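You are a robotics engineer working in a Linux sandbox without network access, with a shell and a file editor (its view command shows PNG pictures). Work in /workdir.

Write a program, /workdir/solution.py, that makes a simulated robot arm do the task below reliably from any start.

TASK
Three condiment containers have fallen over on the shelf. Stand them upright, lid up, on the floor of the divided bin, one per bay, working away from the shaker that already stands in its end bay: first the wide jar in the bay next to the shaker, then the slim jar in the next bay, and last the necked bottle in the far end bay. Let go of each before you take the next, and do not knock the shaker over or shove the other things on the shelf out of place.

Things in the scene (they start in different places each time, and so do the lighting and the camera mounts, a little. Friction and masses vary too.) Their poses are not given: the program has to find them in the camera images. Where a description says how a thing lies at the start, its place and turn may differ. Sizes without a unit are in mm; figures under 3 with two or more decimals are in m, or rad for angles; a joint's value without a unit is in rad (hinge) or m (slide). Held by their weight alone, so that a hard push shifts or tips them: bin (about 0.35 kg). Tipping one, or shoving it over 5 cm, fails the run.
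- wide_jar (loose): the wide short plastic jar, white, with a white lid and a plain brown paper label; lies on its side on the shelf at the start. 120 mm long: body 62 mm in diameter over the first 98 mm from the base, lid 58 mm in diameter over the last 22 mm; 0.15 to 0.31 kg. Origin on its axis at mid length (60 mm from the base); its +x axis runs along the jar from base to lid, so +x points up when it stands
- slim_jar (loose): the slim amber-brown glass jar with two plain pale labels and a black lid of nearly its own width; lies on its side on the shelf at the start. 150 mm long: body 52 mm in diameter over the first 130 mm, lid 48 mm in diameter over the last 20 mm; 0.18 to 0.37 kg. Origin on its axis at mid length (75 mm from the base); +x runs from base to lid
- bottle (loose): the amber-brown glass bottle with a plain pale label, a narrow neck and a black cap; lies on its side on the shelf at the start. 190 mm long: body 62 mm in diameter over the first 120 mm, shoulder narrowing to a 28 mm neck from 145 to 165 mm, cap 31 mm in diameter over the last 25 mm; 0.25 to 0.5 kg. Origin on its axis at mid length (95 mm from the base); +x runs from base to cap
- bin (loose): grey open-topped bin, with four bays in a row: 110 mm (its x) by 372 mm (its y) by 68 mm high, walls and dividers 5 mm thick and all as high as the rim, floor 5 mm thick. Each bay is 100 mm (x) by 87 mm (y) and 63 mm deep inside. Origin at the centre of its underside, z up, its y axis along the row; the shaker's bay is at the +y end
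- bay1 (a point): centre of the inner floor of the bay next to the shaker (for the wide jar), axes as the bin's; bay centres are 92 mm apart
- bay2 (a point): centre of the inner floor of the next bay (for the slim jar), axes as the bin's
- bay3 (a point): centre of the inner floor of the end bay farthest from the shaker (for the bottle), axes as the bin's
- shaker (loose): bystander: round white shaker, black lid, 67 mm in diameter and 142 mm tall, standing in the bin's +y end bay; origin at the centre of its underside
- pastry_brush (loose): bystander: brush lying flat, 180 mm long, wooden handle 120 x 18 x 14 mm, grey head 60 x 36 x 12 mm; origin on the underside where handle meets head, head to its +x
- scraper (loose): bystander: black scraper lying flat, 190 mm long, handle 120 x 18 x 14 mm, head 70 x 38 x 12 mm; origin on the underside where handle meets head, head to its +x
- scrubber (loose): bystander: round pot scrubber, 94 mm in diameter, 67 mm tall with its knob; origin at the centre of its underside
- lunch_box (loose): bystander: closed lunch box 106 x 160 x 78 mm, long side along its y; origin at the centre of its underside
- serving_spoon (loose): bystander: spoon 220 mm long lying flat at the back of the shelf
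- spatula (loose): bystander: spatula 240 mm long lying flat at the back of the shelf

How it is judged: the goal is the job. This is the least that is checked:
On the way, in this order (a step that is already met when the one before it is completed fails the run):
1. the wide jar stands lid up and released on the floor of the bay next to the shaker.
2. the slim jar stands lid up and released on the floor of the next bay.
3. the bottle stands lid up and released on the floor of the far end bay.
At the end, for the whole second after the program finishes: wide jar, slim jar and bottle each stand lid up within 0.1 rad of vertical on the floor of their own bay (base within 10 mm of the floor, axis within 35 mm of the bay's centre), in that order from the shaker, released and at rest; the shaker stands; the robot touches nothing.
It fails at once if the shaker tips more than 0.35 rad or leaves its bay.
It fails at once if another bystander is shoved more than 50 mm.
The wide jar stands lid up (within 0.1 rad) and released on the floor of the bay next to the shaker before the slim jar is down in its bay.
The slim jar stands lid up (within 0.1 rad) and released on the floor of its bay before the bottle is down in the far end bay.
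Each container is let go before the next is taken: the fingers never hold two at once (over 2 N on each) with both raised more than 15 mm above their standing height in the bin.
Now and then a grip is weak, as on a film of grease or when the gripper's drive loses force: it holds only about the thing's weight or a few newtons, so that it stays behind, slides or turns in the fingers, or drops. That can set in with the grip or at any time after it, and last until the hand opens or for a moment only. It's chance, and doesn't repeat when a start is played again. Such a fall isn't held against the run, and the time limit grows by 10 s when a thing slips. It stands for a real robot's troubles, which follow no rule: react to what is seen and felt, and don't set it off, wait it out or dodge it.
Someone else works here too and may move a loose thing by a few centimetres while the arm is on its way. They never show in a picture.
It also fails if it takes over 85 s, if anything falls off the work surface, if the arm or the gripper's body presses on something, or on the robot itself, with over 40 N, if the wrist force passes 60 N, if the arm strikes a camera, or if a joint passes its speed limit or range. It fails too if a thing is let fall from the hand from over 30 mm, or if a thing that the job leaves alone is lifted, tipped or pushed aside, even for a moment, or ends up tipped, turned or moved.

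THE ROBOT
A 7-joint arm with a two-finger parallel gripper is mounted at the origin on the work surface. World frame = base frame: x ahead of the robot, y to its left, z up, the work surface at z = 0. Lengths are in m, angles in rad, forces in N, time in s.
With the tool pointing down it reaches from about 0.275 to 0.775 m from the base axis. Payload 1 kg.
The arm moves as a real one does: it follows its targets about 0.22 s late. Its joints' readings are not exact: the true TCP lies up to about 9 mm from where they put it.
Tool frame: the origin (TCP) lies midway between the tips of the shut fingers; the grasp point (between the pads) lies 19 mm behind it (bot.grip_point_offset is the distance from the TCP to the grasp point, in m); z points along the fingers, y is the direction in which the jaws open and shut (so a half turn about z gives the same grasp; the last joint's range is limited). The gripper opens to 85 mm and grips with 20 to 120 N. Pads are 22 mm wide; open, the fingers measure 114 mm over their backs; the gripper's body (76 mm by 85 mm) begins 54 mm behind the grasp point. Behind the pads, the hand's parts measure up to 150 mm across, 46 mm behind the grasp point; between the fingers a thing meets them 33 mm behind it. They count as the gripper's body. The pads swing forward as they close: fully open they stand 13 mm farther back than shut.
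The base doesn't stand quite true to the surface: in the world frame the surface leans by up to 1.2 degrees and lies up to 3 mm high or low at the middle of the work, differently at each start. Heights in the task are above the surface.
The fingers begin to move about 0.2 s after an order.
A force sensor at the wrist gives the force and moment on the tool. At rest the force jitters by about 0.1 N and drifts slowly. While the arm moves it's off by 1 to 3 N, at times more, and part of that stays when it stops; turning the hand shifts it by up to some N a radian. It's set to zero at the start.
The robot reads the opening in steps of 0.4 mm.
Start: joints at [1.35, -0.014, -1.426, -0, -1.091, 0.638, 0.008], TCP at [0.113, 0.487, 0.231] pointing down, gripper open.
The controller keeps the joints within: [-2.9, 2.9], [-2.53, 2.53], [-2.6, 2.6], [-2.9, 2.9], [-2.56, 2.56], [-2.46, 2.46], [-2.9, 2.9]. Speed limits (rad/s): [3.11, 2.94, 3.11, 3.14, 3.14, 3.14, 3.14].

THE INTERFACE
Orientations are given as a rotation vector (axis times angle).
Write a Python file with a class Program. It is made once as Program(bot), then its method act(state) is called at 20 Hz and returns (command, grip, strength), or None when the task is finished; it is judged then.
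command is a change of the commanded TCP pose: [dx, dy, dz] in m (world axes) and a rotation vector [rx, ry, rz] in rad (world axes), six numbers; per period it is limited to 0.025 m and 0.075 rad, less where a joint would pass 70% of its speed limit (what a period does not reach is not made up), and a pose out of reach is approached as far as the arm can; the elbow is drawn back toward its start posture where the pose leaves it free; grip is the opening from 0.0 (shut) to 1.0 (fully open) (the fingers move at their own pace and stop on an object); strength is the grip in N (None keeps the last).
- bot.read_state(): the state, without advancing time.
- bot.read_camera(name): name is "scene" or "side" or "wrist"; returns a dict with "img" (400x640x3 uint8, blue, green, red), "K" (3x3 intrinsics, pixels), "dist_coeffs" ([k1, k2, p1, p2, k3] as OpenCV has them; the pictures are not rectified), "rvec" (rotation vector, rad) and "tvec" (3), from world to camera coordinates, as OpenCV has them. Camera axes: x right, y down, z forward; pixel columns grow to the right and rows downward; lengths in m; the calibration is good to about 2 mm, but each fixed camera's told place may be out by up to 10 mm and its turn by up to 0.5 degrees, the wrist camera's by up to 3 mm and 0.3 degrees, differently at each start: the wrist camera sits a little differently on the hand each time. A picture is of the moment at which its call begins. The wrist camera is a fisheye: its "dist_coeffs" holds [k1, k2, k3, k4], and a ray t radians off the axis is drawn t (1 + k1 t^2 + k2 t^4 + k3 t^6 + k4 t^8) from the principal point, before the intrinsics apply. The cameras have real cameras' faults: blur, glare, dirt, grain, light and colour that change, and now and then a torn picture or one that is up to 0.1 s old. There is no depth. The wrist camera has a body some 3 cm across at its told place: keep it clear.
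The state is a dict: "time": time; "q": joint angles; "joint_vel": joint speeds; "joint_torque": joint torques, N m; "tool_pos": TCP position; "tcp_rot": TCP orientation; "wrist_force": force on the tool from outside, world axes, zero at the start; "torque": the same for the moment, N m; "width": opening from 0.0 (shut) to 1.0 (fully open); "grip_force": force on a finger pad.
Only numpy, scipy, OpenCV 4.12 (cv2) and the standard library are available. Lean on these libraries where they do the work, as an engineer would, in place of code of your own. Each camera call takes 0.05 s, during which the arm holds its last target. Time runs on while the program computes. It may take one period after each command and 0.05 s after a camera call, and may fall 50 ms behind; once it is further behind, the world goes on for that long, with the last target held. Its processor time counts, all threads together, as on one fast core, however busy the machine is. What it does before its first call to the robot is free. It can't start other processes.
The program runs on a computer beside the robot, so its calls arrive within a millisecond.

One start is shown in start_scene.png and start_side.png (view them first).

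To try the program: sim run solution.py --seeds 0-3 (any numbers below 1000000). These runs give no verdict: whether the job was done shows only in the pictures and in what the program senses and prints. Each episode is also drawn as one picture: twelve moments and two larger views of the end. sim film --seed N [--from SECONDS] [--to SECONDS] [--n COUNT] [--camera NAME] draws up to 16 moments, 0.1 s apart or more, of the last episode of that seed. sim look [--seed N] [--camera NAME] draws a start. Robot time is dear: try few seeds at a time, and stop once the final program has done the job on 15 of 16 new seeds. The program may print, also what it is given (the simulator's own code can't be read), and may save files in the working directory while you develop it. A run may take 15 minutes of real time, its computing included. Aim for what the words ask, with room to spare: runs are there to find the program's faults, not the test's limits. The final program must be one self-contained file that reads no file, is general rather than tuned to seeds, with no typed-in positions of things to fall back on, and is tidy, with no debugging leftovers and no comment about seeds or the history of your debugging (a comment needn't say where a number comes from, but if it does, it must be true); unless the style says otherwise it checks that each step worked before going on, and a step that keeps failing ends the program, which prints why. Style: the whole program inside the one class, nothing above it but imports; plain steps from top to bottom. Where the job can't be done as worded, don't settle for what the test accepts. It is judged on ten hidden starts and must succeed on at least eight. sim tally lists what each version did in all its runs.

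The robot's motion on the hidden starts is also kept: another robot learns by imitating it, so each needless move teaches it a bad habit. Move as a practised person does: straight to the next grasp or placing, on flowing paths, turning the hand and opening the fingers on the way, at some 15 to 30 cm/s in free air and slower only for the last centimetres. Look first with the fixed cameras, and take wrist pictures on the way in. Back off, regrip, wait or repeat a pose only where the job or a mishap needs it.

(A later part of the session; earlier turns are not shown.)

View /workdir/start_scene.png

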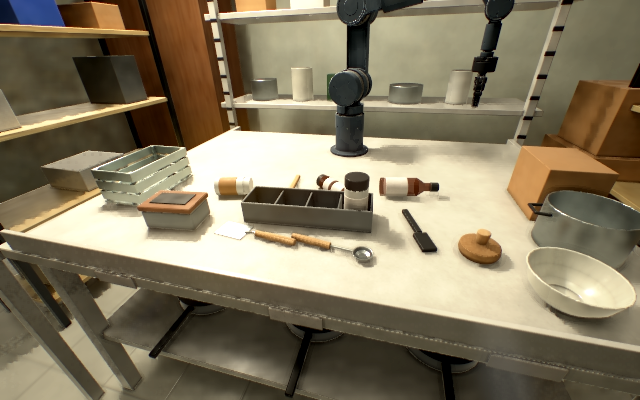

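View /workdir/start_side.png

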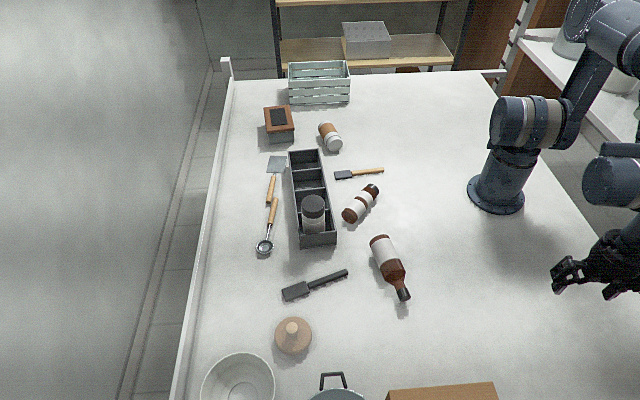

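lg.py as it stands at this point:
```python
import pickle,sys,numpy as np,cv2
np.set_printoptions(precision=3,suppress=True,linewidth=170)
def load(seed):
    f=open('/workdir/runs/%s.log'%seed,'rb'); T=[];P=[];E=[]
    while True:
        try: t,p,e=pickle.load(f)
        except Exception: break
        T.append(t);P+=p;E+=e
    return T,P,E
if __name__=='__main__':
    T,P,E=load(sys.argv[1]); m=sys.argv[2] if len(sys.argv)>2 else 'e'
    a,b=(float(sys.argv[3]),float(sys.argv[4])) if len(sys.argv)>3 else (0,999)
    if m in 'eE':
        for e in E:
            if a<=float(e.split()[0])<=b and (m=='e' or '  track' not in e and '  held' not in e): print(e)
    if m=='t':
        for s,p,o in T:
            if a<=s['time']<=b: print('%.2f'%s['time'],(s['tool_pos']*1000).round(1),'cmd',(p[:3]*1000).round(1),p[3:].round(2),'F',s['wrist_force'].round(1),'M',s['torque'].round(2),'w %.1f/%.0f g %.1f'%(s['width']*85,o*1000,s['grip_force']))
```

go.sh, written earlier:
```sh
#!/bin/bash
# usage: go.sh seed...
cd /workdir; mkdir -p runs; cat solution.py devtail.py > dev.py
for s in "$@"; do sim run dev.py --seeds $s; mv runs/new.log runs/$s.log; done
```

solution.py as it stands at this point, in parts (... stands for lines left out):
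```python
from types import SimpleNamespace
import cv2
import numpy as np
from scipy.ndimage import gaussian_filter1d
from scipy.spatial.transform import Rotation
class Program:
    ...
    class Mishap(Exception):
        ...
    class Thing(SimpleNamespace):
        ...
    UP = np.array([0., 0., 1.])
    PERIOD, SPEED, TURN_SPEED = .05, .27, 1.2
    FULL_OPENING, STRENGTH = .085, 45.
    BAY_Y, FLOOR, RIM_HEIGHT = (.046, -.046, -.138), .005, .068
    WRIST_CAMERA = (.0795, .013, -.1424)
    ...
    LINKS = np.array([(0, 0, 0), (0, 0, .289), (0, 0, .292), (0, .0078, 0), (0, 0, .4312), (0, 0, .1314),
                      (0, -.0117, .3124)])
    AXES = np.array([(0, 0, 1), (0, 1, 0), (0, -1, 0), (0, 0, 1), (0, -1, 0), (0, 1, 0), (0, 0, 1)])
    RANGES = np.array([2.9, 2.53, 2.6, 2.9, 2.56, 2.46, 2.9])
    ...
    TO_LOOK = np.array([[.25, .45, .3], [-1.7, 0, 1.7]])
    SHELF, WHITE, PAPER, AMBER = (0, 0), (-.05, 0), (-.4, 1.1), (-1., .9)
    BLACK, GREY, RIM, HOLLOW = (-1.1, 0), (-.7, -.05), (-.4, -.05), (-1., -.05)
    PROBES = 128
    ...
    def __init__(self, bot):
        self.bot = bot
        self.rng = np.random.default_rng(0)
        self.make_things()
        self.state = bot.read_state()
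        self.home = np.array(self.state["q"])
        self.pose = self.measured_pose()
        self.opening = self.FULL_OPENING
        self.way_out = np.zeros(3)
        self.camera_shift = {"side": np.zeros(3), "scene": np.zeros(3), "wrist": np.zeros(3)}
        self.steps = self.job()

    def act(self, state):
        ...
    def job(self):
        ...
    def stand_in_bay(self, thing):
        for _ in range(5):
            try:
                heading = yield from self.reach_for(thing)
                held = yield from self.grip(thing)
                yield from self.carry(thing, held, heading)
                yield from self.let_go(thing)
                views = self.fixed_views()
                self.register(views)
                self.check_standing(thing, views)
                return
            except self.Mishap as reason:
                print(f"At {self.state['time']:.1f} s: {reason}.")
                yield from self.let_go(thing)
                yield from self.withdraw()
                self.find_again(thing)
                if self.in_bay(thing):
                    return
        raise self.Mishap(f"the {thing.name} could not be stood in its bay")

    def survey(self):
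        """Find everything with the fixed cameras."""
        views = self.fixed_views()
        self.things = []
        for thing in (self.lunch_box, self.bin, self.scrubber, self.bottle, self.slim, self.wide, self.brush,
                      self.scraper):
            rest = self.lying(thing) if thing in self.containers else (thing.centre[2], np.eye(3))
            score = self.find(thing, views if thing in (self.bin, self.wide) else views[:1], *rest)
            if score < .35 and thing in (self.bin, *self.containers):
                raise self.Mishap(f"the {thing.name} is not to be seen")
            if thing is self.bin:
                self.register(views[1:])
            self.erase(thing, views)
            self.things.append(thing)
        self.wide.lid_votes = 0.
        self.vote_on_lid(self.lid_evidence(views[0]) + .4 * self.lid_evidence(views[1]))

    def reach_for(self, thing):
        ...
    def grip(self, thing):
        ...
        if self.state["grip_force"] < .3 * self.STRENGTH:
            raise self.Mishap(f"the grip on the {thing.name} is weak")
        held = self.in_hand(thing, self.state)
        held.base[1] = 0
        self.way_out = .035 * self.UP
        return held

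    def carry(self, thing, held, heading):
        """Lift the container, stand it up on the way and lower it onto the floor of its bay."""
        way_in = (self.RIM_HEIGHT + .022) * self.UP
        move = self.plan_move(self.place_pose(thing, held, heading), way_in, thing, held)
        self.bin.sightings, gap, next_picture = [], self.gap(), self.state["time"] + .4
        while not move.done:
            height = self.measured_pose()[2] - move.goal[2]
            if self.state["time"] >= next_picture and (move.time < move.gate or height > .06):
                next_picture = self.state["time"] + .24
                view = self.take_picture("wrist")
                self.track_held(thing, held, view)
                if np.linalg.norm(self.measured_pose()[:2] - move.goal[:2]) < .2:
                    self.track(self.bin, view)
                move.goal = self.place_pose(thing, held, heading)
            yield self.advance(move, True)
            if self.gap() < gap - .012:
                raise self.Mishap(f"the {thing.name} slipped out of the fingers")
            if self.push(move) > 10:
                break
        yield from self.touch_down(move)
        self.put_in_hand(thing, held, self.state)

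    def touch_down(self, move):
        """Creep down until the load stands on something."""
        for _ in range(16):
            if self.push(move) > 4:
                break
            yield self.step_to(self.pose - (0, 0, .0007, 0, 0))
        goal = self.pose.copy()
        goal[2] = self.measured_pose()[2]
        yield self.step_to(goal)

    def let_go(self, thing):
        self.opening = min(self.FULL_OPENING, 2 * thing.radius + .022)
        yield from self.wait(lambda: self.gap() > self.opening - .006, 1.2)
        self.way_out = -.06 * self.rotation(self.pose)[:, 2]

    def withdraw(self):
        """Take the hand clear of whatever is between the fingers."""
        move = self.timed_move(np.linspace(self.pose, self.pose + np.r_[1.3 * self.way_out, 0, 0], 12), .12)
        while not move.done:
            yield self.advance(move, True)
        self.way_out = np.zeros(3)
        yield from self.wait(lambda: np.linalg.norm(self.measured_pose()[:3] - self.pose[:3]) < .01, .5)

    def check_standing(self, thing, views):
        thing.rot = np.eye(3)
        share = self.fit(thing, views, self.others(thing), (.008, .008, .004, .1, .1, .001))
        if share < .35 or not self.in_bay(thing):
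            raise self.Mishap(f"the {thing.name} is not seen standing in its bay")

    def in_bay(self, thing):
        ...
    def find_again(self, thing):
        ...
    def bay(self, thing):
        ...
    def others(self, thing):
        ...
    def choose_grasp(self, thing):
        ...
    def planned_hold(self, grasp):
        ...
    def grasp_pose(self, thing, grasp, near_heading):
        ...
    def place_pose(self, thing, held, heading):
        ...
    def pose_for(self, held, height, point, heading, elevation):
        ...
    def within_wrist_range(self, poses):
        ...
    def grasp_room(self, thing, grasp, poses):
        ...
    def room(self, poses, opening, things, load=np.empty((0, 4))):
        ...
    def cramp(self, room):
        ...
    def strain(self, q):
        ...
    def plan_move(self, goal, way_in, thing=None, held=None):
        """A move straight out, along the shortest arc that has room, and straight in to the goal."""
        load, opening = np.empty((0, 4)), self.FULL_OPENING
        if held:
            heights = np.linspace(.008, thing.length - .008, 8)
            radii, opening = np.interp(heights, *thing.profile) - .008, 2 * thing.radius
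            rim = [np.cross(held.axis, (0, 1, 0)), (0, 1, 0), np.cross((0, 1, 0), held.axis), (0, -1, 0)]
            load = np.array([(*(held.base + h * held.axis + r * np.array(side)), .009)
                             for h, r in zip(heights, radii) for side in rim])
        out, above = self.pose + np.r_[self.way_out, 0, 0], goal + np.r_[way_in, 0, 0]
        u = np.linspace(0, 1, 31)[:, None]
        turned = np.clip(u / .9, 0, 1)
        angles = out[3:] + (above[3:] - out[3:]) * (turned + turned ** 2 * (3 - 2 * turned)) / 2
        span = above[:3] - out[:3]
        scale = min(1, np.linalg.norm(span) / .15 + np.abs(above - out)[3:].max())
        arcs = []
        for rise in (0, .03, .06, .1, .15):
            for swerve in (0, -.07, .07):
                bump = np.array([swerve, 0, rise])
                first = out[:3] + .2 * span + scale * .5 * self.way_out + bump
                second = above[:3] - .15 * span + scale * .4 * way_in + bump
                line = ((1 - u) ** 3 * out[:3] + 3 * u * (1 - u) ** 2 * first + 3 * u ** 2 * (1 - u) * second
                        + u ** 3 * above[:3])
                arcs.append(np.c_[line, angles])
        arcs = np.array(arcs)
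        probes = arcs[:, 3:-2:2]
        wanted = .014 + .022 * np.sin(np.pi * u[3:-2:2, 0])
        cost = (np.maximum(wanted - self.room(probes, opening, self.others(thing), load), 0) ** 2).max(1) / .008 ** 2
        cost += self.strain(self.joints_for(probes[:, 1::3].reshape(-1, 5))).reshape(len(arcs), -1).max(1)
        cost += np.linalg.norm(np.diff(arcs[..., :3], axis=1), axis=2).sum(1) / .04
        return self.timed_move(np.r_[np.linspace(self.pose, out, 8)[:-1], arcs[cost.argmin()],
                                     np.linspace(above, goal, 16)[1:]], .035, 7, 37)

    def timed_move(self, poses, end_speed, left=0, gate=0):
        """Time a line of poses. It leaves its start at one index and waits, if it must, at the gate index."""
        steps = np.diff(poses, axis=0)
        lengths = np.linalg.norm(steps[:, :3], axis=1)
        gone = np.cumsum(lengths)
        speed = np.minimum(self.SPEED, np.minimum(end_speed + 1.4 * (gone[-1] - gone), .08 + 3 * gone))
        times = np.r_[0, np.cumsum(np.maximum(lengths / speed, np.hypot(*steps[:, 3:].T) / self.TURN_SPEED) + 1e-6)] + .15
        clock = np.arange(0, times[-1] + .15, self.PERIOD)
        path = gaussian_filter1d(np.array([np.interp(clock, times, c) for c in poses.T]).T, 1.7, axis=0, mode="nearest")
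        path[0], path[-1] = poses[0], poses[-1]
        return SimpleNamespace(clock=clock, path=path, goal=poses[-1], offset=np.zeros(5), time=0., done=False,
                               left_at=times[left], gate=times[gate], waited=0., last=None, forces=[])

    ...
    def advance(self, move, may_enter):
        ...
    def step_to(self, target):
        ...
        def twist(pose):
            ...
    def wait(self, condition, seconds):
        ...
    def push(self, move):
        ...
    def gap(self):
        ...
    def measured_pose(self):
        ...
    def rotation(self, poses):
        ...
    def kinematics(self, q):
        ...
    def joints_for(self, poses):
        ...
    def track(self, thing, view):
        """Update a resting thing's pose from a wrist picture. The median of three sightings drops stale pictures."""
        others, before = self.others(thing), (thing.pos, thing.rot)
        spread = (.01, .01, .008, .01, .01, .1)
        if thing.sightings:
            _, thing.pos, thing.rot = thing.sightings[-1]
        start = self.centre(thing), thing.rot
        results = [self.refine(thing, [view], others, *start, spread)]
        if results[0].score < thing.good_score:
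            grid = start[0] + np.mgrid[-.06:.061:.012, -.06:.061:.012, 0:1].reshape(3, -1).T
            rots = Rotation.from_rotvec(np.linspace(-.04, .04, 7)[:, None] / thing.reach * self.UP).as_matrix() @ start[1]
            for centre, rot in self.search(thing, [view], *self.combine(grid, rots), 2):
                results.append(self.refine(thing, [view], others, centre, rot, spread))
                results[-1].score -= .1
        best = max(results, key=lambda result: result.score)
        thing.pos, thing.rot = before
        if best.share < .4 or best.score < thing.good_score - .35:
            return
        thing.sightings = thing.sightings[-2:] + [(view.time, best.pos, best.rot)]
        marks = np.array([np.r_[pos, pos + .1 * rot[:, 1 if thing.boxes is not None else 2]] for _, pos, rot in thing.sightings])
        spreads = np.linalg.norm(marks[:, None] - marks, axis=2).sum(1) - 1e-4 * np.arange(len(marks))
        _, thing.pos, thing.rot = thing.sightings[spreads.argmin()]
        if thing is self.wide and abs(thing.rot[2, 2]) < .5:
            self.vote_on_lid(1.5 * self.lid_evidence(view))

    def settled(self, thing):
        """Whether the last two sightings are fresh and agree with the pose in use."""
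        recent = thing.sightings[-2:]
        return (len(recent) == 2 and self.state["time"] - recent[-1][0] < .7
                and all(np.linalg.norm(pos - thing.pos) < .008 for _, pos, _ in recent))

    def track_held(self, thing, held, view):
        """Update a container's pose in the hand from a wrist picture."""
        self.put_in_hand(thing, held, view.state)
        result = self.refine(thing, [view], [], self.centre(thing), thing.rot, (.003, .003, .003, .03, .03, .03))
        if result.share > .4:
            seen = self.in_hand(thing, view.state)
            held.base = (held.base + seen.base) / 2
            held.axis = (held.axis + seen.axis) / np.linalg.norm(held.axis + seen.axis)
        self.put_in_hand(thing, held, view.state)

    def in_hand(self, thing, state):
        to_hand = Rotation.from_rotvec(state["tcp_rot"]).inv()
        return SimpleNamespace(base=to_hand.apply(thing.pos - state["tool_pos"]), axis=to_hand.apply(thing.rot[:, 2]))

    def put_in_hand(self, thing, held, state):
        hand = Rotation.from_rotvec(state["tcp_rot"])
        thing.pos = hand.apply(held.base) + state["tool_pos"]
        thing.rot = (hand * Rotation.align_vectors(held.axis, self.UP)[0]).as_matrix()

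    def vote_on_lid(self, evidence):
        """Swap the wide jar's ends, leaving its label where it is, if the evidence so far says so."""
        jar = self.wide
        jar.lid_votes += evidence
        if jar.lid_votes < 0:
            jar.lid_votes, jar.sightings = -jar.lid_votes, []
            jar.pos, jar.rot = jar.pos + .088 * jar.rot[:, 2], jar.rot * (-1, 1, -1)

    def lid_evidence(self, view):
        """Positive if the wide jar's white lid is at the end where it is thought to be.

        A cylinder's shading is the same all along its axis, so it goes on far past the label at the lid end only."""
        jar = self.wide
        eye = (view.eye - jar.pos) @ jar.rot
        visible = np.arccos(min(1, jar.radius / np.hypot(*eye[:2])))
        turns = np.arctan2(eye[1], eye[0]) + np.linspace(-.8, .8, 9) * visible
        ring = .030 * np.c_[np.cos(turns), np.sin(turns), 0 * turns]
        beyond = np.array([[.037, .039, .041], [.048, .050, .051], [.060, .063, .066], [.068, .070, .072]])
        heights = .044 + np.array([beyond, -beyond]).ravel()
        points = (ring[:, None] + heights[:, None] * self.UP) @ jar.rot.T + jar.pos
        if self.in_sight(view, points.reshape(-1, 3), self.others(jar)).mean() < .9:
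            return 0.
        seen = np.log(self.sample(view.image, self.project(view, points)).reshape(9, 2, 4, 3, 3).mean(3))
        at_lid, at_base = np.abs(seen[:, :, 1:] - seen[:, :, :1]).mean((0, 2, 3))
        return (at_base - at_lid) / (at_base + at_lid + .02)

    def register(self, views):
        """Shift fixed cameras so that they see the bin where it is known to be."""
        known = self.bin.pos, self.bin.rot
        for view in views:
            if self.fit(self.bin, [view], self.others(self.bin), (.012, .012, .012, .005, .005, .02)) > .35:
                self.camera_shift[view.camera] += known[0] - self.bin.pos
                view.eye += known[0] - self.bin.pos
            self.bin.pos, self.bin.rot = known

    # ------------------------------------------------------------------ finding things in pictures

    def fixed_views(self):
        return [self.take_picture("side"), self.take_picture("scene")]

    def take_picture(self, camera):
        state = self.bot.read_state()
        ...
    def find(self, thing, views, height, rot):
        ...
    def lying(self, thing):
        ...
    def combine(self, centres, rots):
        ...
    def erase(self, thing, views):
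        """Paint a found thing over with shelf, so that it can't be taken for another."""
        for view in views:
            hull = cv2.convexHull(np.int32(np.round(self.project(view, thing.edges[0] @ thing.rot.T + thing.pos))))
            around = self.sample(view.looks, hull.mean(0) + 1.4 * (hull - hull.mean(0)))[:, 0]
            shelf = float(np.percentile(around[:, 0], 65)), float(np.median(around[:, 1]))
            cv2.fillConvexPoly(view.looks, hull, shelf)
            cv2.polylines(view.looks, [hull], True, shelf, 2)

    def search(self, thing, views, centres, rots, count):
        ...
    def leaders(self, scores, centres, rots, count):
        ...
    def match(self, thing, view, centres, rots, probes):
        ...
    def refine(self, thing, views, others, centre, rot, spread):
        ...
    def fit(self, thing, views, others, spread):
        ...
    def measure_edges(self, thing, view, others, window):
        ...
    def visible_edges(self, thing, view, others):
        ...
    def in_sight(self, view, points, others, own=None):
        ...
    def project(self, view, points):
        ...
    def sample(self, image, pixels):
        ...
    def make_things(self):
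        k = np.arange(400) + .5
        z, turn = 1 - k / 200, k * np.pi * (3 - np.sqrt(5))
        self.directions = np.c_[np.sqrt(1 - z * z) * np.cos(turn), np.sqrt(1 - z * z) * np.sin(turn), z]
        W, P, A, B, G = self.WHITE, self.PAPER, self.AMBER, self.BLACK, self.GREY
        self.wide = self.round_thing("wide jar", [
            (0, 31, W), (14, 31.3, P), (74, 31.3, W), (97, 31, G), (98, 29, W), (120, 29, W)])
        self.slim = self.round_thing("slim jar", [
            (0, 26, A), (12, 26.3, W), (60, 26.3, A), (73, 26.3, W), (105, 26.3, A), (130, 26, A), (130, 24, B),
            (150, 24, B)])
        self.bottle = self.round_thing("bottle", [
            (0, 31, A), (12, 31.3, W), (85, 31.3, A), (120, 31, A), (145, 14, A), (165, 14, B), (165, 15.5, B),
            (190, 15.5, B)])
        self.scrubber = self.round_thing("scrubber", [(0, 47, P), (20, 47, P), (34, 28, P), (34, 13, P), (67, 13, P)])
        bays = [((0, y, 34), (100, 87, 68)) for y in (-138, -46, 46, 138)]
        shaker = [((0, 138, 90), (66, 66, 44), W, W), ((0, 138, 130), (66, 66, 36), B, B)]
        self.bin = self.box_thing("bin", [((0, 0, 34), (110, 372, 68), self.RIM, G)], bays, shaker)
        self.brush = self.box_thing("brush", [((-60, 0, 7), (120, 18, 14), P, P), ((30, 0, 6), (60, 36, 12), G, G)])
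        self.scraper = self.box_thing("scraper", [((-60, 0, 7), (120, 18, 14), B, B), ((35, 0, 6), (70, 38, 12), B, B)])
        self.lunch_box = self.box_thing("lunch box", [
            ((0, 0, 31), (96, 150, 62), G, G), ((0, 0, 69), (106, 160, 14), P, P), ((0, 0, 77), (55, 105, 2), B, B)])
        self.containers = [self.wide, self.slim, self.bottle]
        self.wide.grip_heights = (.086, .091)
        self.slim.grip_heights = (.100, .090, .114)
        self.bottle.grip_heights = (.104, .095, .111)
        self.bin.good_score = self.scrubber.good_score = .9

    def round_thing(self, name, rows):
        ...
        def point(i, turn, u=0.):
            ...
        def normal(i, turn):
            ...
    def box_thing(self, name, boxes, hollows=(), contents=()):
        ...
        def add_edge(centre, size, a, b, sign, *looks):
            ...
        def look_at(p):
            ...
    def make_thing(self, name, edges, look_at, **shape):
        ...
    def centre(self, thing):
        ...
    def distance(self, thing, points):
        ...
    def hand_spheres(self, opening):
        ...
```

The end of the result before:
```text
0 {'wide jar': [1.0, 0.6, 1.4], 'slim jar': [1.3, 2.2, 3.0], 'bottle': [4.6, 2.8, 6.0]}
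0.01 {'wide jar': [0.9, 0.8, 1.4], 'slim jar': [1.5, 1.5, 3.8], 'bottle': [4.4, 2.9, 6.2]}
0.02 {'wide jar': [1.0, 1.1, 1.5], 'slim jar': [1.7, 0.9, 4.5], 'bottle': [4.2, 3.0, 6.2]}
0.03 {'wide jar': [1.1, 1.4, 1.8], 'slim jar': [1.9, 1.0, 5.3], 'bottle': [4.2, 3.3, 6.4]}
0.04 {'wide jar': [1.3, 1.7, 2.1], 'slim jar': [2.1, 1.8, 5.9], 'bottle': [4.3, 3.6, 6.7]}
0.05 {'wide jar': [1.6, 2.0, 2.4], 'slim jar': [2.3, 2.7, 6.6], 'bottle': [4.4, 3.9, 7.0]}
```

```bash
cd /workdir; python3 - <<'E'
s=open('solution.py').read()
def sub(a,b,new):
    global s
    i=s.index(a); j=s.index(b,i); s=s[:i]+new+s[j:]
def rep(a,b):
    global s
    assert a in s,a
    s=s.replace(a,b)
sub("    def carry(","    def let_go(",'''    def carry(self, thing, held, heading):
        """Lift the container, stand it up on the way and lower it onto the floor of its bay."""
        move = self.plan_move(self.place_pose(thing, held, heading), .09 * self.UP, thing, held)
        fixes, gap = {"side": [], "scene": []}, self.gap()
        pictures, next_picture = 0, self.state["time"] + .45
        while not move.done and self.push(move) < 5:
            to_go = self.measured_pose() - move.goal
            if self.state["time"] >= next_picture and (move.time <= move.gate or to_go[2] > .08):
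                near = np.linalg.norm(to_go[:2]) < .2 and abs(to_go[4]) < .8
                next_picture = self.state["time"] + (.19 if near else .29)
                view = self.take_picture(("scene", "side", "scene", "side", "wrist")[pictures % 5] if near else "wrist")
                pictures += near
                if view.camera == "wrist":
                    self.track_held(thing, held, view)
                else:
                    self.line_up(thing, held, view, fixes)
                move.goal = self.place_pose(thing, held, heading)
            yield self.advance(move, self.lined_up(thing, fixes) or move.waited > 1.5)
            if self.gap() < gap - .012:
                raise self.Mishap(f"the {thing.name} slipped out of the fingers")
        yield from self.touch_down(move)
        self.put_in_hand(thing, held, self.state)

    def touch_down(self, move):
        """Creep down until the load stands on something, then take the pressure off."""
        for _ in range(14):
            if self.push(move) > 3.5:
                break
            yield self.step_to(self.pose - (0, 0, .001, 0, 0))
        yield self.step_to(np.r_[self.pose[:2], self.measured_pose()[2] + .0005, self.pose[3:]])

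''')
sub("    def track_held(","    def in_hand(",'''    def track_held(self, thing, held, view):
        """Update a container's pose in the hand from a wrist picture."""
        self.put_in_hand(thing, held, view.state)
        self.refine(thing, [view], [], self.centre(thing), thing.rot, (.003, .003, .003, .03, .03, .03))
        self.put_in_hand(thing, held, view.state)

    def line_up(self, thing, held, view, fixes):
        """Correct the bin's place by where a fixed camera sees the carried container relative to it.

        That cancels the errors of both the camera and the arm. Each camera counts across its line of sight only."""
        self.put_in_hand(thing, held, view.state)
        if not self.register(view):
            return
        expected = thing.pos + .02 * thing.rot[:, 2]
        result = self.refine(thing, [view], self.others(thing), self.centre(thing), thing.rot,
                             (.008, .008, .008, .03, .03, .03))
        miss = thing.pos + .02 * thing.rot[:, 2] - expected
        self.put_in_hand(thing, held, view.state)
        if result.share < .4:
            return
        across = np.cross(expected - view.eye, self.UP)
        axes = np.array([across, np.cross(across, expected - view.eye)])
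        axes *= np.array([[1], [.3]]) / np.linalg.norm(axes, axis=1, keepdims=True)
        fixes[view.camera] = fixes[view.camera][-2:] + [(axes, self.bin.pos - miss)]
        rows, values = [.05 * np.eye(3)], [np.zeros(3)]
        for seen in filter(None, fixes.values()):
            place = np.median([pos for _, pos in (seen + seen[-1:])[:3]], 0)
            rows.append(seen[-1][0])
            values.append(seen[-1][0] @ (place - self.bin.pos))
        shift = np.linalg.lstsq(np.concatenate(rows), np.concatenate(values))[0]
        self.bin.pos = self.bin.pos + shift
        for camera in fixes:
            self.camera_shift[camera] += shift

    def lined_up(self, thing, fixes):
        """Whether both fixed cameras' latest fixes agree with the bin's place."""
        return all(len(seen) > 1 and abs(seen[-1][0][0] @ (seen[-1][1] - self.bin.pos)) < .004 for seen in fixes.values())

''')
sub("    def register(","    # ------------------------------------------------------------------ finding",'''    def register(self, view):
        """Shift a fixed camera so that it sees the bin where that is known to be, unless the bin has been moved."""
        bin_, others = self.bin, self.others(self.bin)
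        known = bin_.pos, bin_.rot
        seen = self.refine(bin_, [view], others, self.centre(bin_), bin_.rot, (.01, .01, .005, .003, .003, .03))
        bin_.pos, bin_.rot = known
        usual = self.bin_share.setdefault(view.camera, seen.share)
        if seen.share > .7 * usual:
            shift = known[0] - seen.pos
            self.camera_shift[view.camera] += shift
            view.eye += shift
            bin_.rot = Rotation.from_matrix([known[1], seen.rot]).mean().as_matrix()
            return True
        return False

''')
rep("""                self.register(views)
""","""                for view in views:
                    self.register(view)
""")
rep("self.register(views[1:])","self.register(views[0])\n                self.register(views[1])")
rep("        self.steps = self.job()","        self.bin_share = {}\n        self.steps = self.job()")
rep("self.bin.good_score = self.scrubber.good_score = .9","self.bin.good_score, self.scrubber.good_score = 0., .9")
rep("self.vote_on_lid(1.5 * self.lid_evidence(view))","self.vote_on_lid(0 * self.lid_evidence(view))")
rep("np.linspace(above, goal, 16)[1:]], .035, 7, 37)","np.linspace(above, goal, 16)[1:]], .09 if held else .2, 7, 37)")
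rep("def timed_move(self, poses, end_speed,","def timed_move(self, poses, entry_speed,")
rep("""        speed = np.minimum(self.SPEED, np.minimum(end_speed + 1.4 * (gone[-1] - gone), .08 + 3 * gone))
""","""        speed = np.min([np.full(len(gone), self.SPEED), .1 + 4 * gone, .035 + 2.2 * (gone[-1] - gone),
                        entry_speed + 4 * np.maximum(gone[gate] - gone, 0)], 0)
""")
rep("1.3 * self.way_out, 0, 0], 12), .12)","1.3 * self.way_out, 0, 0], 12), .2)")
open('solution.py','w').write(s)
s=open('devtail.py').read()
rep("    def check_standing","""    def line_up(s,t,h,v,fx):
        n=len(s.pics[-1]['fits']); b0=s.bin.pos.copy(); t0=time.process_time(); r=Base.line_up(s,t,h,v,fx); f=s.pics[-1]['fits'][n:]
        s.log('  held line',v.camera,[round(float(x[3]),2) for x in f],'miss',((f[-1][1]-t.pos)*1000).round(1),f[-1][2][:,2]-t.rot[:,2],'bin',(s.bin.pos*1000).round(1),s.bin.rot[0,1],'ms',round(1000*(time.process_time()-t0))); return r
    def check_standing""")
open('devtail.py','w').write(s)
E
./go.sh 1 2; python3 lg.py 1 | grep -v "  track"; python3 lg.py 2
```

```text
seed 1: ran (27.06 s, 1.01 s of it while the program computed)
  peaks (forces smoothed over 0.04 s; joint_speed as a share of its limit): {'wrist_N': 20.2, 'joint_speed': 0.47}
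  printed:
    All three stand in their bays.
seed 1 drawn, picture: /workdir/pics/film_35_1.png
1 run
seed 2: ran (30.62 s, 0.78 s of it while the program computed)
  peaks (forces smoothed over 0.04 s; joint_speed as a share of its limit): {'wrist_N': 20.38, 'joint_speed': 0.5}; upsets: ['wide_jar was moved 19 mm at 3.1 s']
  printed:
    All three stand in their bays.
seed 2 drawn, picture: /workdir/pics/film_36_2.png
1 run
0.00 GRASP wide jar A 0.55 0.091 open 0.085 room 0.04 [0.49  0.328 0.014 0.826 0.55 ] place 1.331 cpu 0.036
0.00 MOVE [0.49  0.328 0.014 0.826 0.55 ] T 2.9 gate 1.911 top 0.231 cpu 0.02
4.06 CLOSE
4.46 GRIPPED 0.06 47.102 [-77.5   0.   30. ] [ 0.853  0.    -0.521]
4.46 MOVE [ 0.609  0.069  0.081  1.331 -1.022] T 3.6 gate 2.252 top 0.255 cpu 0.027
4.96   held 1 share 0.662 score 0.777 [-76.8  -1.9  27.2] [ 0.841 -0.018 -0.541] -> [-77.5   0.   30. ] [ 0.853  0.    -0.521]
5.26   held 1 share 0.692 score 0.813 [-77.   -2.2  27.3] [ 0.841 -0.013 -0.54 ] -> [-77.5   0.   30. ] [ 0.853  0.    -0.521]
5.56   held 1 share 0.568 score 0.644 [-76.9  -2.   27.2] [ 0.841 -0.015 -0.541] -> [-77.5   0.   30. ] [ 0.853  0.    -0.521]
5.86   held 1 share 0.578 score 0.679 [-76.6  -1.6  27.1] [ 0.84  -0.019 -0.543] -> [-77.5   0.   30. ] [ 0.853  0.    -0.521]
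6.16   held line scene [0.83, 0.77] miss [-3.2  2.   3.9] [ 0.002  0.002 -0.002] bin [609.2   6.4 -10.2] -0.061 ms 32
6.36   held line side [0.55, 0.68] miss [-1.2 -0.  -0.3] [-0.004  0.005 -0.001] bin [610.5   6.5  -9.8] -0.058 ms 20
6.56   held line scene [0.82, 0.73] miss [-1.4 -3.   0.8] [ 0.     0.002 -0.001] bin [611.    9.2  -9.5] -0.06 ms 36
6.76   held line side [0.5, 0.75] miss [ 0.2  0.2 -0.6] [-0.005  0.003 -0.   ] bin [611.    9.2 -10.1] -0.058 ms 32
6.96   held 1 share 0.322 score 0.385 [-77.4  -2.6  30.3] [ 0.855 -0.016 -0.519] -> [-77.5   0.   30. ] [ 0.853  0.    -0.521]
7.16   held line scene [0.76, 0.71] miss [-0.5 -1.4 -0.5] [-0.002  0.001 -0.   ] bin [611.    9.2  -9.5] -0.059 ms 32
8.36 OPEN [ 0.612  0.07   0.081  1.328 -1.027] [ 0.612  0.07   0.082  1.331 -1.022]
8.71 STAND wide jar off [1.7 1.2 3.8] [ 0.004 -0.011  1.   ] shift [ 4.  4. -3. -0.  2. -1.]
8.71 GRASP slim jar A 0.55 0.1 open 0.08 room 0.035 [ 0.427 -0.318  0.009  2.158  0.55 ] place 1.629 cpu 0.024
8.71 MOVE [ 0.427 -0.318  0.009  2.158  0.55 ] T 3.05 gate 2.051 top 0.115 cpu 0.016
12.11 CLOSE
12.56 GRIPPED 0.05 47.395 [-83.8   0.   34.7] [ 0.852  0.001 -0.524]
12.56 MOVE [ 0.613 -0.022  0.085  1.629 -1.019] T 3.3 gate 1.961 top 0.186 cpu 0.028
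13.01   held 1 share 0.845 score 1.297 [-83.5  -2.8  34.6] [ 0.842 -0.007 -0.54 ] -> [-83.8   0.   34.7] [ 0.852  0.001 -0.524]
13.31   held 1 share 0.881 score 1.349 [-84.1  -2.7  34.5] [ 0.846 -0.009 -0.533] -> [-83.8   0.   34.7] [ 0.852  0.001 -0.524]
13.61   held 1 share 0.86 score 1.311 [-84.5  -2.8  34.3] [ 0.848 -0.007 -0.53 ] -> [-83.8   0.   34.7] [ 0.852  0.001 -0.524]
13.91   held 1 share 0.853 score 1.22 [-83.9  -2.8  34.7] [ 0.845 -0.007 -0.535] -> [-83.8   0.   34.7] [ 0.852  0.001 -0.524]
14.21   held line scene [0.82, 0.74] miss [-0.2  2.9 -3.6] [ 0.001 -0.008  0.005] bin [611.1   6.5  -6.2] -0.06 ms 20
14.41   held line side [0.61, 0.76] miss [1.4 0.4 0.4] [-0.005 -0.009  0.003] bin [609.8   5.8  -6.8] -0.058 ms 24
14.61   held line scene [0.81, 0.7] miss [ 0.5 -1.2  0.8] [ 0.002 -0.013  0.002] bin [609.9   7.5  -6.6] -0.059 ms 20
14.81   held line side [0.57, 0.8] miss [1.5 0.7 0.8] [-0.004 -0.008  0.   ] bin [608.5   7.   -7.6] -0.057 ms 36
15.01   held 1 share 0.766 score 0.845 [-83.5  -1.5  36. ] [ 0.84  -0.018 -0.543] -> [-83.8   0.   34.7] [ 0.852  0.001 -0.524]
16.21 OPEN [ 0.61  -0.024  0.091  1.629 -1.022] [ 0.61  -0.025  0.092  1.629 -1.019]
16.56 STAND slim jar off [ 1.3 -0.7  3.7] [ 0.007 -0.006  1.   ] shift [ 2.  1. -0. -3. -1. -0.]
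16.56 GRASP bottle A 0.55 0.104 open 0.085 room 0.041 [ 0.434 -0.029  0.014  1.958  0.55 ] place 1.628 cpu 0.024
16.56 MOVE [ 0.434 -0.029  0.014  1.958  0.55 ] T 2.95 gate 1.991 top 0.191 cpu 0.016
19.91 CLOSE
20.31 GRIPPED 0.06 46.731 [-88.3   0.   36.8] [ 0.853  0.    -0.522]
20.31 MOVE [ 0.616 -0.116  0.092  1.628 -1.022] T 3.2 gate 1.886 top 0.207 cpu 0.016
20.76   held 1 share 0.801 score 1.23 [-88.5  -0.8  37.3] [ 0.845 -0.021 -0.534] -> [-88.3   0.   36.8] [ 0.853  0.    -0.522]
21.06   held 1 share 0.746 score 1.049 [-88.9  -0.7  36.6] [ 0.847 -0.022 -0.531] -> [-88.3   0.   36.8] [ 0.853  0.    -0.522]
21.36   held 1 share 0.834 score 1.175 [-88.9  -0.8  36.6] [ 0.847 -0.021 -0.531] -> [-88.3   0.   36.8] [ 0.853  0.    -0.522]
21.66   held 1 share 0.774 score 1.062 [-88.6  -1.3  36.9] [ 0.845 -0.018 -0.534] -> [-88.3   0.   36.8] [ 0.853  0.    -0.522]
21.96   held line scene [0.76, 0.73] miss [-1.4  2.1 -2.7] [ 0.004 -0.013  0.008] bin [608.8   4.7  -5.6] -0.059 ms 28
22.16   held line side [0.59, 0.67] miss [-0.2  0.1  0.4] [-0.011 -0.002  0.   ] bin [609.2   4.9  -5.6] -0.057 ms 16
22.36   held line scene [0.75, 0.68] miss [-0.6 -2.6  0.1] [ 0.005 -0.011  0.002] bin [609.4   7.5  -4.9] -0.059 ms 20
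22.56   held line side [0.61, 0.66] miss [ 1.7 -0.1 -0.6] [ 0.004 -0.001  0.   ] bin [607.6   6.7  -6. ] -0.057 ms 32
22.76   held 1 share 0.603 score 0.824 [-89.5  -0.4  36. ] [ 0.851 -0.025 -0.524] -> [-88.3   0.   36.8] [ 0.853  0.    -0.522]
24.01 OPEN [ 0.615 -0.116  0.098  1.629 -1.024] [ 0.615 -0.116  0.098  1.628 -1.022]
24.36 STAND bottle off [1.  2.  2.1] [ 0.018 -0.017  1.   ] shift [ 0.  1.  2. -5. -1.  1.]
25.66 STAND wide jar off [3.8 1.5 2.2] [-0.018 -0.019  1.   ] shift [ 0.  1.  2. -5. -1.  1.]
25.66 STAND slim jar off [ 1.9 -1.1  3.1] [-0.003 -0.002  1.   ] shift [ 0.  1.  2. -5. -1.  1.]
25.66 STAND bottle off [2.1 2.6 1. ] [ 0.004 -0.012  1.   ] shift [ 0.  1.  2. -5. -1.  1.]
0.00 GRASP wide jar A 0.55 0.091 open 0.085 room 0.019 [0.536 0.052 0.013 1.702 0.55 ] place 1.501 cpu 0.024
0.00 MOVE [0.536 0.052 0.013 1.702 0.55 ] T 3.4 gate 2.441 top 0.231 cpu 0.012
2.62   track wide jar n 3 share 0.153 score 0.417 [616.8   2.2  29. ] [-0.839  0.544  0.   ] -> [546.9 -28.7  28.9] ms 56 0.814
2.62   track bin n 1 share 0.448 score 0.775 [671.7 -25.1   0.9] [0.11  0.994 0.002] -> [671.7 -25.1   0.9] ms 16 
2.88   track wide jar n 3 share 0.181 score 0.577 [487.2 -54.5  27.9] [-0.271  0.963  0.   ] -> [546.9 -28.7  28.9] ms 56 0.814
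2.88   track bin n 1 share 0.627 score 0.865 [669.5 -24.9   3.2] [0.104 0.995 0.005] -> [669.5 -24.9   3.2] ms 20 
3.12   track wide jar n 3 share 0.192 score 0.445 [554.2 -45.   29.3] [-0.622  0.783 -0.   ] -> [546.9 -28.7  28.9] ms 32 0.814
3.12   track bin n 1 share 0.612 score 0.805 [668.7 -23.7   4.3] [0.095 0.995 0.007] -> [669.5 -24.9   3.2] ms 12 
3.38   track wide jar n 3 share 0.332 score 0.829 [561.3 -71.4  27.7] [-0.229  0.973 -0.   ] -> [546.9 -28.7  28.9] ms 32 0.814
3.38   track bin n 1 share 0.642 score 0.72 [667.7 -22.9   5. ] [0.086 0.996 0.01 ] -> [668.7 -23.7   4.3] ms 8 
3.62   track wide jar n 2 share 0.723 score 1.334 [555.2 -64.7  30.4] [-0.109  0.994  0.002] -> [555.2 -64.7  30.4] ms 48 0.814
3.62   track bin n 1 share 0.811 score 0.93 [666.9 -22.2   4.8] [0.087 0.996 0.013] -> [667.7 -22.9   5. ] ms 16 
3.62 GRASP wide jar A 0.75 0.091 open 0.078 room 0.005 [0.547 0.013 0.017 1.68  0.748] place 1.484 cpu 0.036
3.62 MOVE [0.547 0.013 0.017 1.68  0.748] T 1.35 gate 0.364 top 0.075 cpu 0.02
3.88   track wide jar n 1 share 0.74 score 1.361 [555.1 -64.6  30.2] [-0.11   0.994  0.004] -> [555.1 -64.6  30.2] ms 20 0.814
3.88   track scraper n 3 share 0.0 score 0.523 [ 5.001e+02 -1.417e+02 -4.000e-01] [0.303 0.953 0.   ] -> [ 4.703e+02 -1.115e+02 -4.000e-01] ms 32 
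4.12   track wide jar n 2 share 0.612 score 1.163 [554.4 -63.3  31.1] [-0.106  0.994  0.006] -> [555.1 -64.6  30.2] ms 48 0.814
4.12   track bin n 1 share 0.747 score 0.901 [667.4 -22.3   3.9] [0.087 0.996 0.017] -> [667.4 -22.3   3.9] ms 20 
4.38   track wide jar n 3 share 0.7 score 0.993 [555.1 -61.6  32.2] [-0.114  0.993  0.008] -> [554.4 -63.3  31.1] ms 68 0.814
4.38   track scraper n 3 share 0.449 score 1.019 [ 439.7 -139.4    1.1] [-0.079  0.997  0.   ] -> [ 470.4 -115.3    5.9] ms 48 
5.08 CLOSE
5.42 GRIPPED 0.06 48.537 [-66.2   0.   44.5] [ 0.733  0.    -0.681]
5.42 MOVE [ 0.672  0.036  0.089  1.484 -0.822] T 3.15 gate 1.837 top 0.204 cpu 0.028
5.88   held 1 share 0.856 score 0.949 [-65.5  -0.9  41.5] [ 0.726 -0.003 -0.688] -> [-66.2   0.   44.5] [ 0.733  0.    -0.681]
6.17   held 1 share 0.91 score 0.961 [-65.7  -0.7  41.4] [ 0.727 -0.005 -0.686] -> [-66.2   0.   44.5] [ 0.733  0.    -0.681]
6.47   held 1 share 0.882 score 1.088 [-66.3  -1.3  41.4] [ 0.73   0.001 -0.683] -> [-66.2   0.   44.5] [ 0.733  0.    -0.681]
6.78   held line scene [0.7, 0.8] miss [-3.9  0.1  5.3] [ 0.001 -0.002  0.002] bin [670.2 -22.7  -1.7] 0.084 ms 16
6.97   held line side [0.5, 0.52] miss [ 4.1  6.4 -6.3] [ 0.006 -0.002  0.001] bin [666.2 -24.4   1. ] 0.087 ms 32
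7.17   held line scene [0.78, 0.73] miss [-2.8 -5.1  6.2] [ 0.  0. -0.] bin [666.4 -20.6   0.8] 0.082 ms 36
7.38   held line side [0.62, 0.77] miss [ 1.7 -2.6  2.3] [-0.002  0.001 -0.   ] bin [664.8 -20.7  -6. ] 0.081 ms 32
7.58   held 1 share 0.84 score 1.035 [-65.5  -1.1  41.4] [ 0.727 -0.    -0.687] -> [-66.2   0.   44.5] [ 0.733  0.    -0.681]
7.78   held line scene [0.75, 0.72] miss [-1.3 -3.7  2.1] [ 0.    -0.001  0.   ] bin [664.8 -20.6  -6.3] 0.078 ms 36
9.18 OPEN [ 0.67   0.038  0.078  1.483 -0.825] [ 0.669  0.038  0.078  1.484 -0.822]
9.53 STAND wide jar off [ 1.4 -1.4 -0.5] [-0.007 -0.015  1.   ] shift [-10. -16.  -6.   8. -14.   2.]
9.53 GRASP slim jar B 0.55 0.1 open 0.08 room 0.035 [ 0.504 -0.341  0.01   0.452 -0.55 ] place -1.647 cpu 0.048
9.53 MOVE [ 0.504 -0.341  0.01   0.452 -0.55 ] T 2.95 gate 1.979 top 0.122 cpu 0.024
10.62   track slim jar n 3 share 0.0 score 0.393 [ 547.5 -327.9   26. ] [-0.996 -0.084 -0.   ] -> [ 585.  -301.9   26. ] ms 24 
10.88   track slim jar n 3 share 0.0 score 0.368 [ 660.5 -253.6   26. ] [-0.966 -0.26  -0.   ] -> [ 585.  -301.9   26. ] ms 16 
11.12   track slim jar n 3 share 0.0 score 0.373 [ 607.5 -302.1   26. ] [-0.955 -0.296 -0.   ] -> [ 585.  -301.9   26. ] ms 28 
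11.38   track slim jar n 3 share 0.164 score 0.509 [ 647.2 -287.2   22.5] [-0.826 -0.564  0.   ] -> [ 585.  -301.9   26. ] ms 44 
11.62   track slim jar n 3 share 0.114 score 0.584 [ 623.7 -382.    26.6] [-0.948 -0.319 -0.   ] -> [ 585.  -301.9   26. ] ms 28 
11.88   track slim jar n 2 share 0.858 score 1.659 [ 567.4 -335.    15.5] [-0.911 -0.413  0.002] -> [ 567.4 -335.    15.5] ms 40 
12.12   track slim jar n 1 share 0.838 score 1.619 [ 567.2 -334.9   15.3] [-0.911 -0.413  0.003] -> [ 567.2 -334.9   15.3] ms 8 
12.38   track slim jar n 1 share 0.824 score 1.68 [ 567.8 -334.8   14.5] [-0.913 -0.408  0.001] -> [ 567.2 -334.9   15.3] ms 12 
12.62   track slim jar n 1 share 0.837 score 1.713 [ 567.7 -334.3   15.2] [-0.913 -0.409 -0.001] -> [ 567.7 -334.3   15.2] ms 12 
13.22 CLOSE
13.68 GRIPPED 0.05 46.859 [84.3  0.  34.7] [-0.852  0.001 -0.524]
13.68 MOVE [ 0.662 -0.052  0.088 -1.647  1.019] T 4.05 gate 2.715 top 0.201 cpu 0.028
14.12   held 1 share 0.917 score 1.581 [84.9 -1.  33.9] [-0.848  0.001 -0.53 ] -> [84.3  0.  34.7] [-0.852  0.001 -0.524]
14.43   held 1 share 0.909 score 1.513 [85.2 -1.  33.7] [-0.851  0.001 -0.525] -> [84.3  0.  34.7] [-0.852  0.001 -0.524]
14.72   held 1 share 0.915 score 1.489 [85.4 -1.  33.8] [-0.853  0.001 -0.522] -> [84.3  0.  34.7] [-0.852  0.001 -0.524]
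15.03   held 1 share 0.921 score 1.547 [85.1 -1.2 34.1] [-0.849  0.004 -0.528] -> [84.3  0.  34.7] [-0.852  0.001 -0.524]
15.32   held 1 share 0.893 score 1.464 [84.8 -1.5 34.5] [-0.848  0.007 -0.53 ] -> [84.3  0.  34.7] [-0.852  0.001 -0.524]
15.62   held 1 share 0.842 score 1.43 [84.5 -1.8 35. ] [-0.844  0.01  -0.536] -> [84.3  0.  34.7] [-0.852  0.001 -0.524]
15.93   held line scene [0.77, 0.82] miss [ 5.1 -6.1 -5.7] [ 0.004 -0.002  0.003] bin [658.8 -15.   -1.2] 0.075 ms 20
16.12   held line side [0.61, 0.71] miss [-3.4  1.1 -0.8] [-0.001 -0.005  0.002] bin [662.2 -12.9   1.2] 0.076 ms 20
16.32   held line scene [0.78, 0.77] miss [-0.9 -1.   0.3] [ 0.005 -0.01   0.004] bin [662.2 -12.2   1.4] 0.075 ms 24
16.52   held line side [0.56, 0.79] miss [-1.  -0.8  1.9] [-0.002 -0.007  0.002] bin [ 6.633e+02 -1.140e+01  3.000e-01] 0.076 ms 20
16.73   held 1 share 0.844 score 1.394 [84.7 -2.1 34.8] [-0.848  0.019 -0.529] -> [84.3  0.  34.7] [-0.852  0.001 -0.524]
16.93   held line scene [0.78, 0.64] miss [-0.6  1.2  0.3] [ 0.002 -0.012  0.001] bin [ 6.633e+02 -1.230e+01 -5.000e-01] 0.075 ms 20
17.12   held line side [0.62, 0.68] miss [-0.7  1.4 -1.2] [-0.    -0.003  0.   ] bin [ 6.633e+02 -1.240e+01  4.000e-01] 0.076 ms 20
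18.38 OPEN [ 0.66  -0.043  0.097 -1.647  1.019] [ 0.661 -0.044  0.098 -1.647  1.019]
18.73 STAND slim jar off [0.2 1.5 2.3] [-0.017 -0.005  1.   ] shift [-11.  -6.   5.   6.  -6.   9.]
18.73 GRASP bottle A 0.65 0.104 open 0.085 room 0.033 [0.529 0.289 0.015 1.169 0.65 ] place 1.194 cpu 0.024
18.73 MOVE [0.529 0.289 0.015 1.169 0.65 ] T 4.1 gate 3.105 top 0.23 cpu 0.012
20.68   track bottle n 1 share 0.579 score 1.306 [481.4 193.6  30. ] [ 0.385  0.923 -0.   ] -> [481.4 193.6  30. ] ms 16 
20.93   track bottle n 1 share 0.53 score 1.298 [482.9 190.6  32.5] [0.357 0.934 0.001] -> [482.9 190.6  32.5] ms 12 
20.93   track brush n 1 share 0.692 score 1.496 [3.513e+02 2.752e+02 3.000e-01] [-0.561  0.828 -0.   ] -> [3.513e+02 2.752e+02 3.000e-01] ms 8 
21.18   track bottle n 1 share 0.634 score 1.343 [483.  190.3  32.4] [0.4   0.917 0.002] -> [482.9 190.6  32.5] ms 12 
21.18   track brush n 1 share 0.718 score 1.525 [345.6 268.6   0.8] [-0.571  0.821 -0.   ] -> [345.6 268.6   0.8] ms 12 
21.43   track bottle n 2 share 0.538 score 1.255 [483.4 190.2  33.9] [0.403 0.915 0.002] -> [483.  190.3  32.4] ms 44 
21.68   track bottle n 1 share 0.499 score 1.305 [482.5 189.6  31.2] [0.401 0.916 0.   ] -> [483.  190.3  32.4] ms 12 
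21.93   track bottle n 1 share 0.611 score 1.36 [482.3 185.7  30.4] [ 0.399  0.917 -0.   ] -> [482.5 189.6  31.2] ms 8 
22.18   track bottle n 1 share 0.538 score 1.31 [482.7 181.2  28. ] [0.387 0.922 0.002] -> [482.3 185.7  30.4] ms 12 
22.43   track bottle n 1 share 0.631 score 1.441 [484.1 183.7  32.5] [0.387 0.922 0.004] -> [482.3 185.7  30.4] ms 16 
23.12 CLOSE
23.52 GRIPPED 0.06 48.411 [-82.6   0.   45.3] [ 0.797 -0.    -0.604]
23.52 MOVE [ 0.658 -0.137  0.096  1.194 -0.922] T 3.6 gate 2.253 top 0.196 cpu 0.018
23.98   held 1 share 0.657 score 1.074 [-83.3   0.   41.4] [ 0.785 -0.01  -0.619] -> [-82.6   0.   45.3] [ 0.797 -0.    -0.604]
24.27   held 1 share 0.653 score 1.084 [-83.1   0.1  41.7] [ 0.784 -0.01  -0.62 ] -> [-82.6   0.   45.3] [ 0.797 -0.    -0.604]
24.57   held 1 share 0.627 score 1.084 [-83.   -1.1  42.7] [ 0.783 -0.004 -0.622] -> [-82.6   0.   45.3] [ 0.797 -0.    -0.604]
24.88   held 1 share 0.698 score 1.168 [-81.5  -3.   44. ] [ 0.775  0.006 -0.632] -> [-82.6   0.   45.3] [ 0.797 -0.    -0.604]
25.18   held 1 share 0.715 score 1.219 [-81.8  -3.9  44.1] [ 0.777  0.011 -0.629] -> [-82.6   0.   45.3] [ 0.797 -0.    -0.604]
25.48   held line scene [0.78, 0.67] miss [-4.2  1.1  7.7] [-0.    -0.009  0.003] bin [667.1 -13.3  -7.2] 0.076 ms 20
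25.68   held line side [0.64, 0.66] miss [ 1.6  0.9 -0.7] [-0.008 -0.004  0.001] bin [665.7 -13.9  -7.4] 0.076 ms 20
25.88   held line scene [0.75, 0.66] miss [-1.1 -0.4  0.2] [ 0.005 -0.01   0.001] bin [665.7 -13.9  -7.4] 0.075 ms 32
26.07   held line side [0.59, 0.59] miss [ 1.8 -0.2 -0.1] [-0.009 -0.001  0.   ] bin [664.1 -14.6  -8.6] 0.076 ms 32
26.27   held 1 share 0.542 score 0.938 [-78.3  -2.3  43.3] [ 0.778 -0.015 -0.628] -> [-82.6   0.   45.3] [ 0.797 -0.    -0.604]
27.57 OPEN [ 0.659 -0.14   0.09   1.193 -0.924] [ 0.659 -0.139  0.091  1.194 -0.922]
27.93 STAND bottle off [-1.9 -1.   1. ] [ 0.012 -0.004  1.   ] shift [-10.  -7.  -2.   8.  -8.   1.]
29.23 STAND wide jar off [ 2.2 -5.6  0.5] [-0.007  0.015  1.   ] shift [-10.  -7.  -2.   8.  -8.   1.]
29.23 STAND slim jar off [-0.4  1.1  4. ] [-0.004 -0.     1.   ] shift [-10.  -7.  -2.   8.  -8.   1.]
29.23 STAND bottle off [-2.7 -1.6 -0.4] [ 0.018 -0.016  1.   ] shift [-10.  -7.  -2.   8.  -8.   1.]
```

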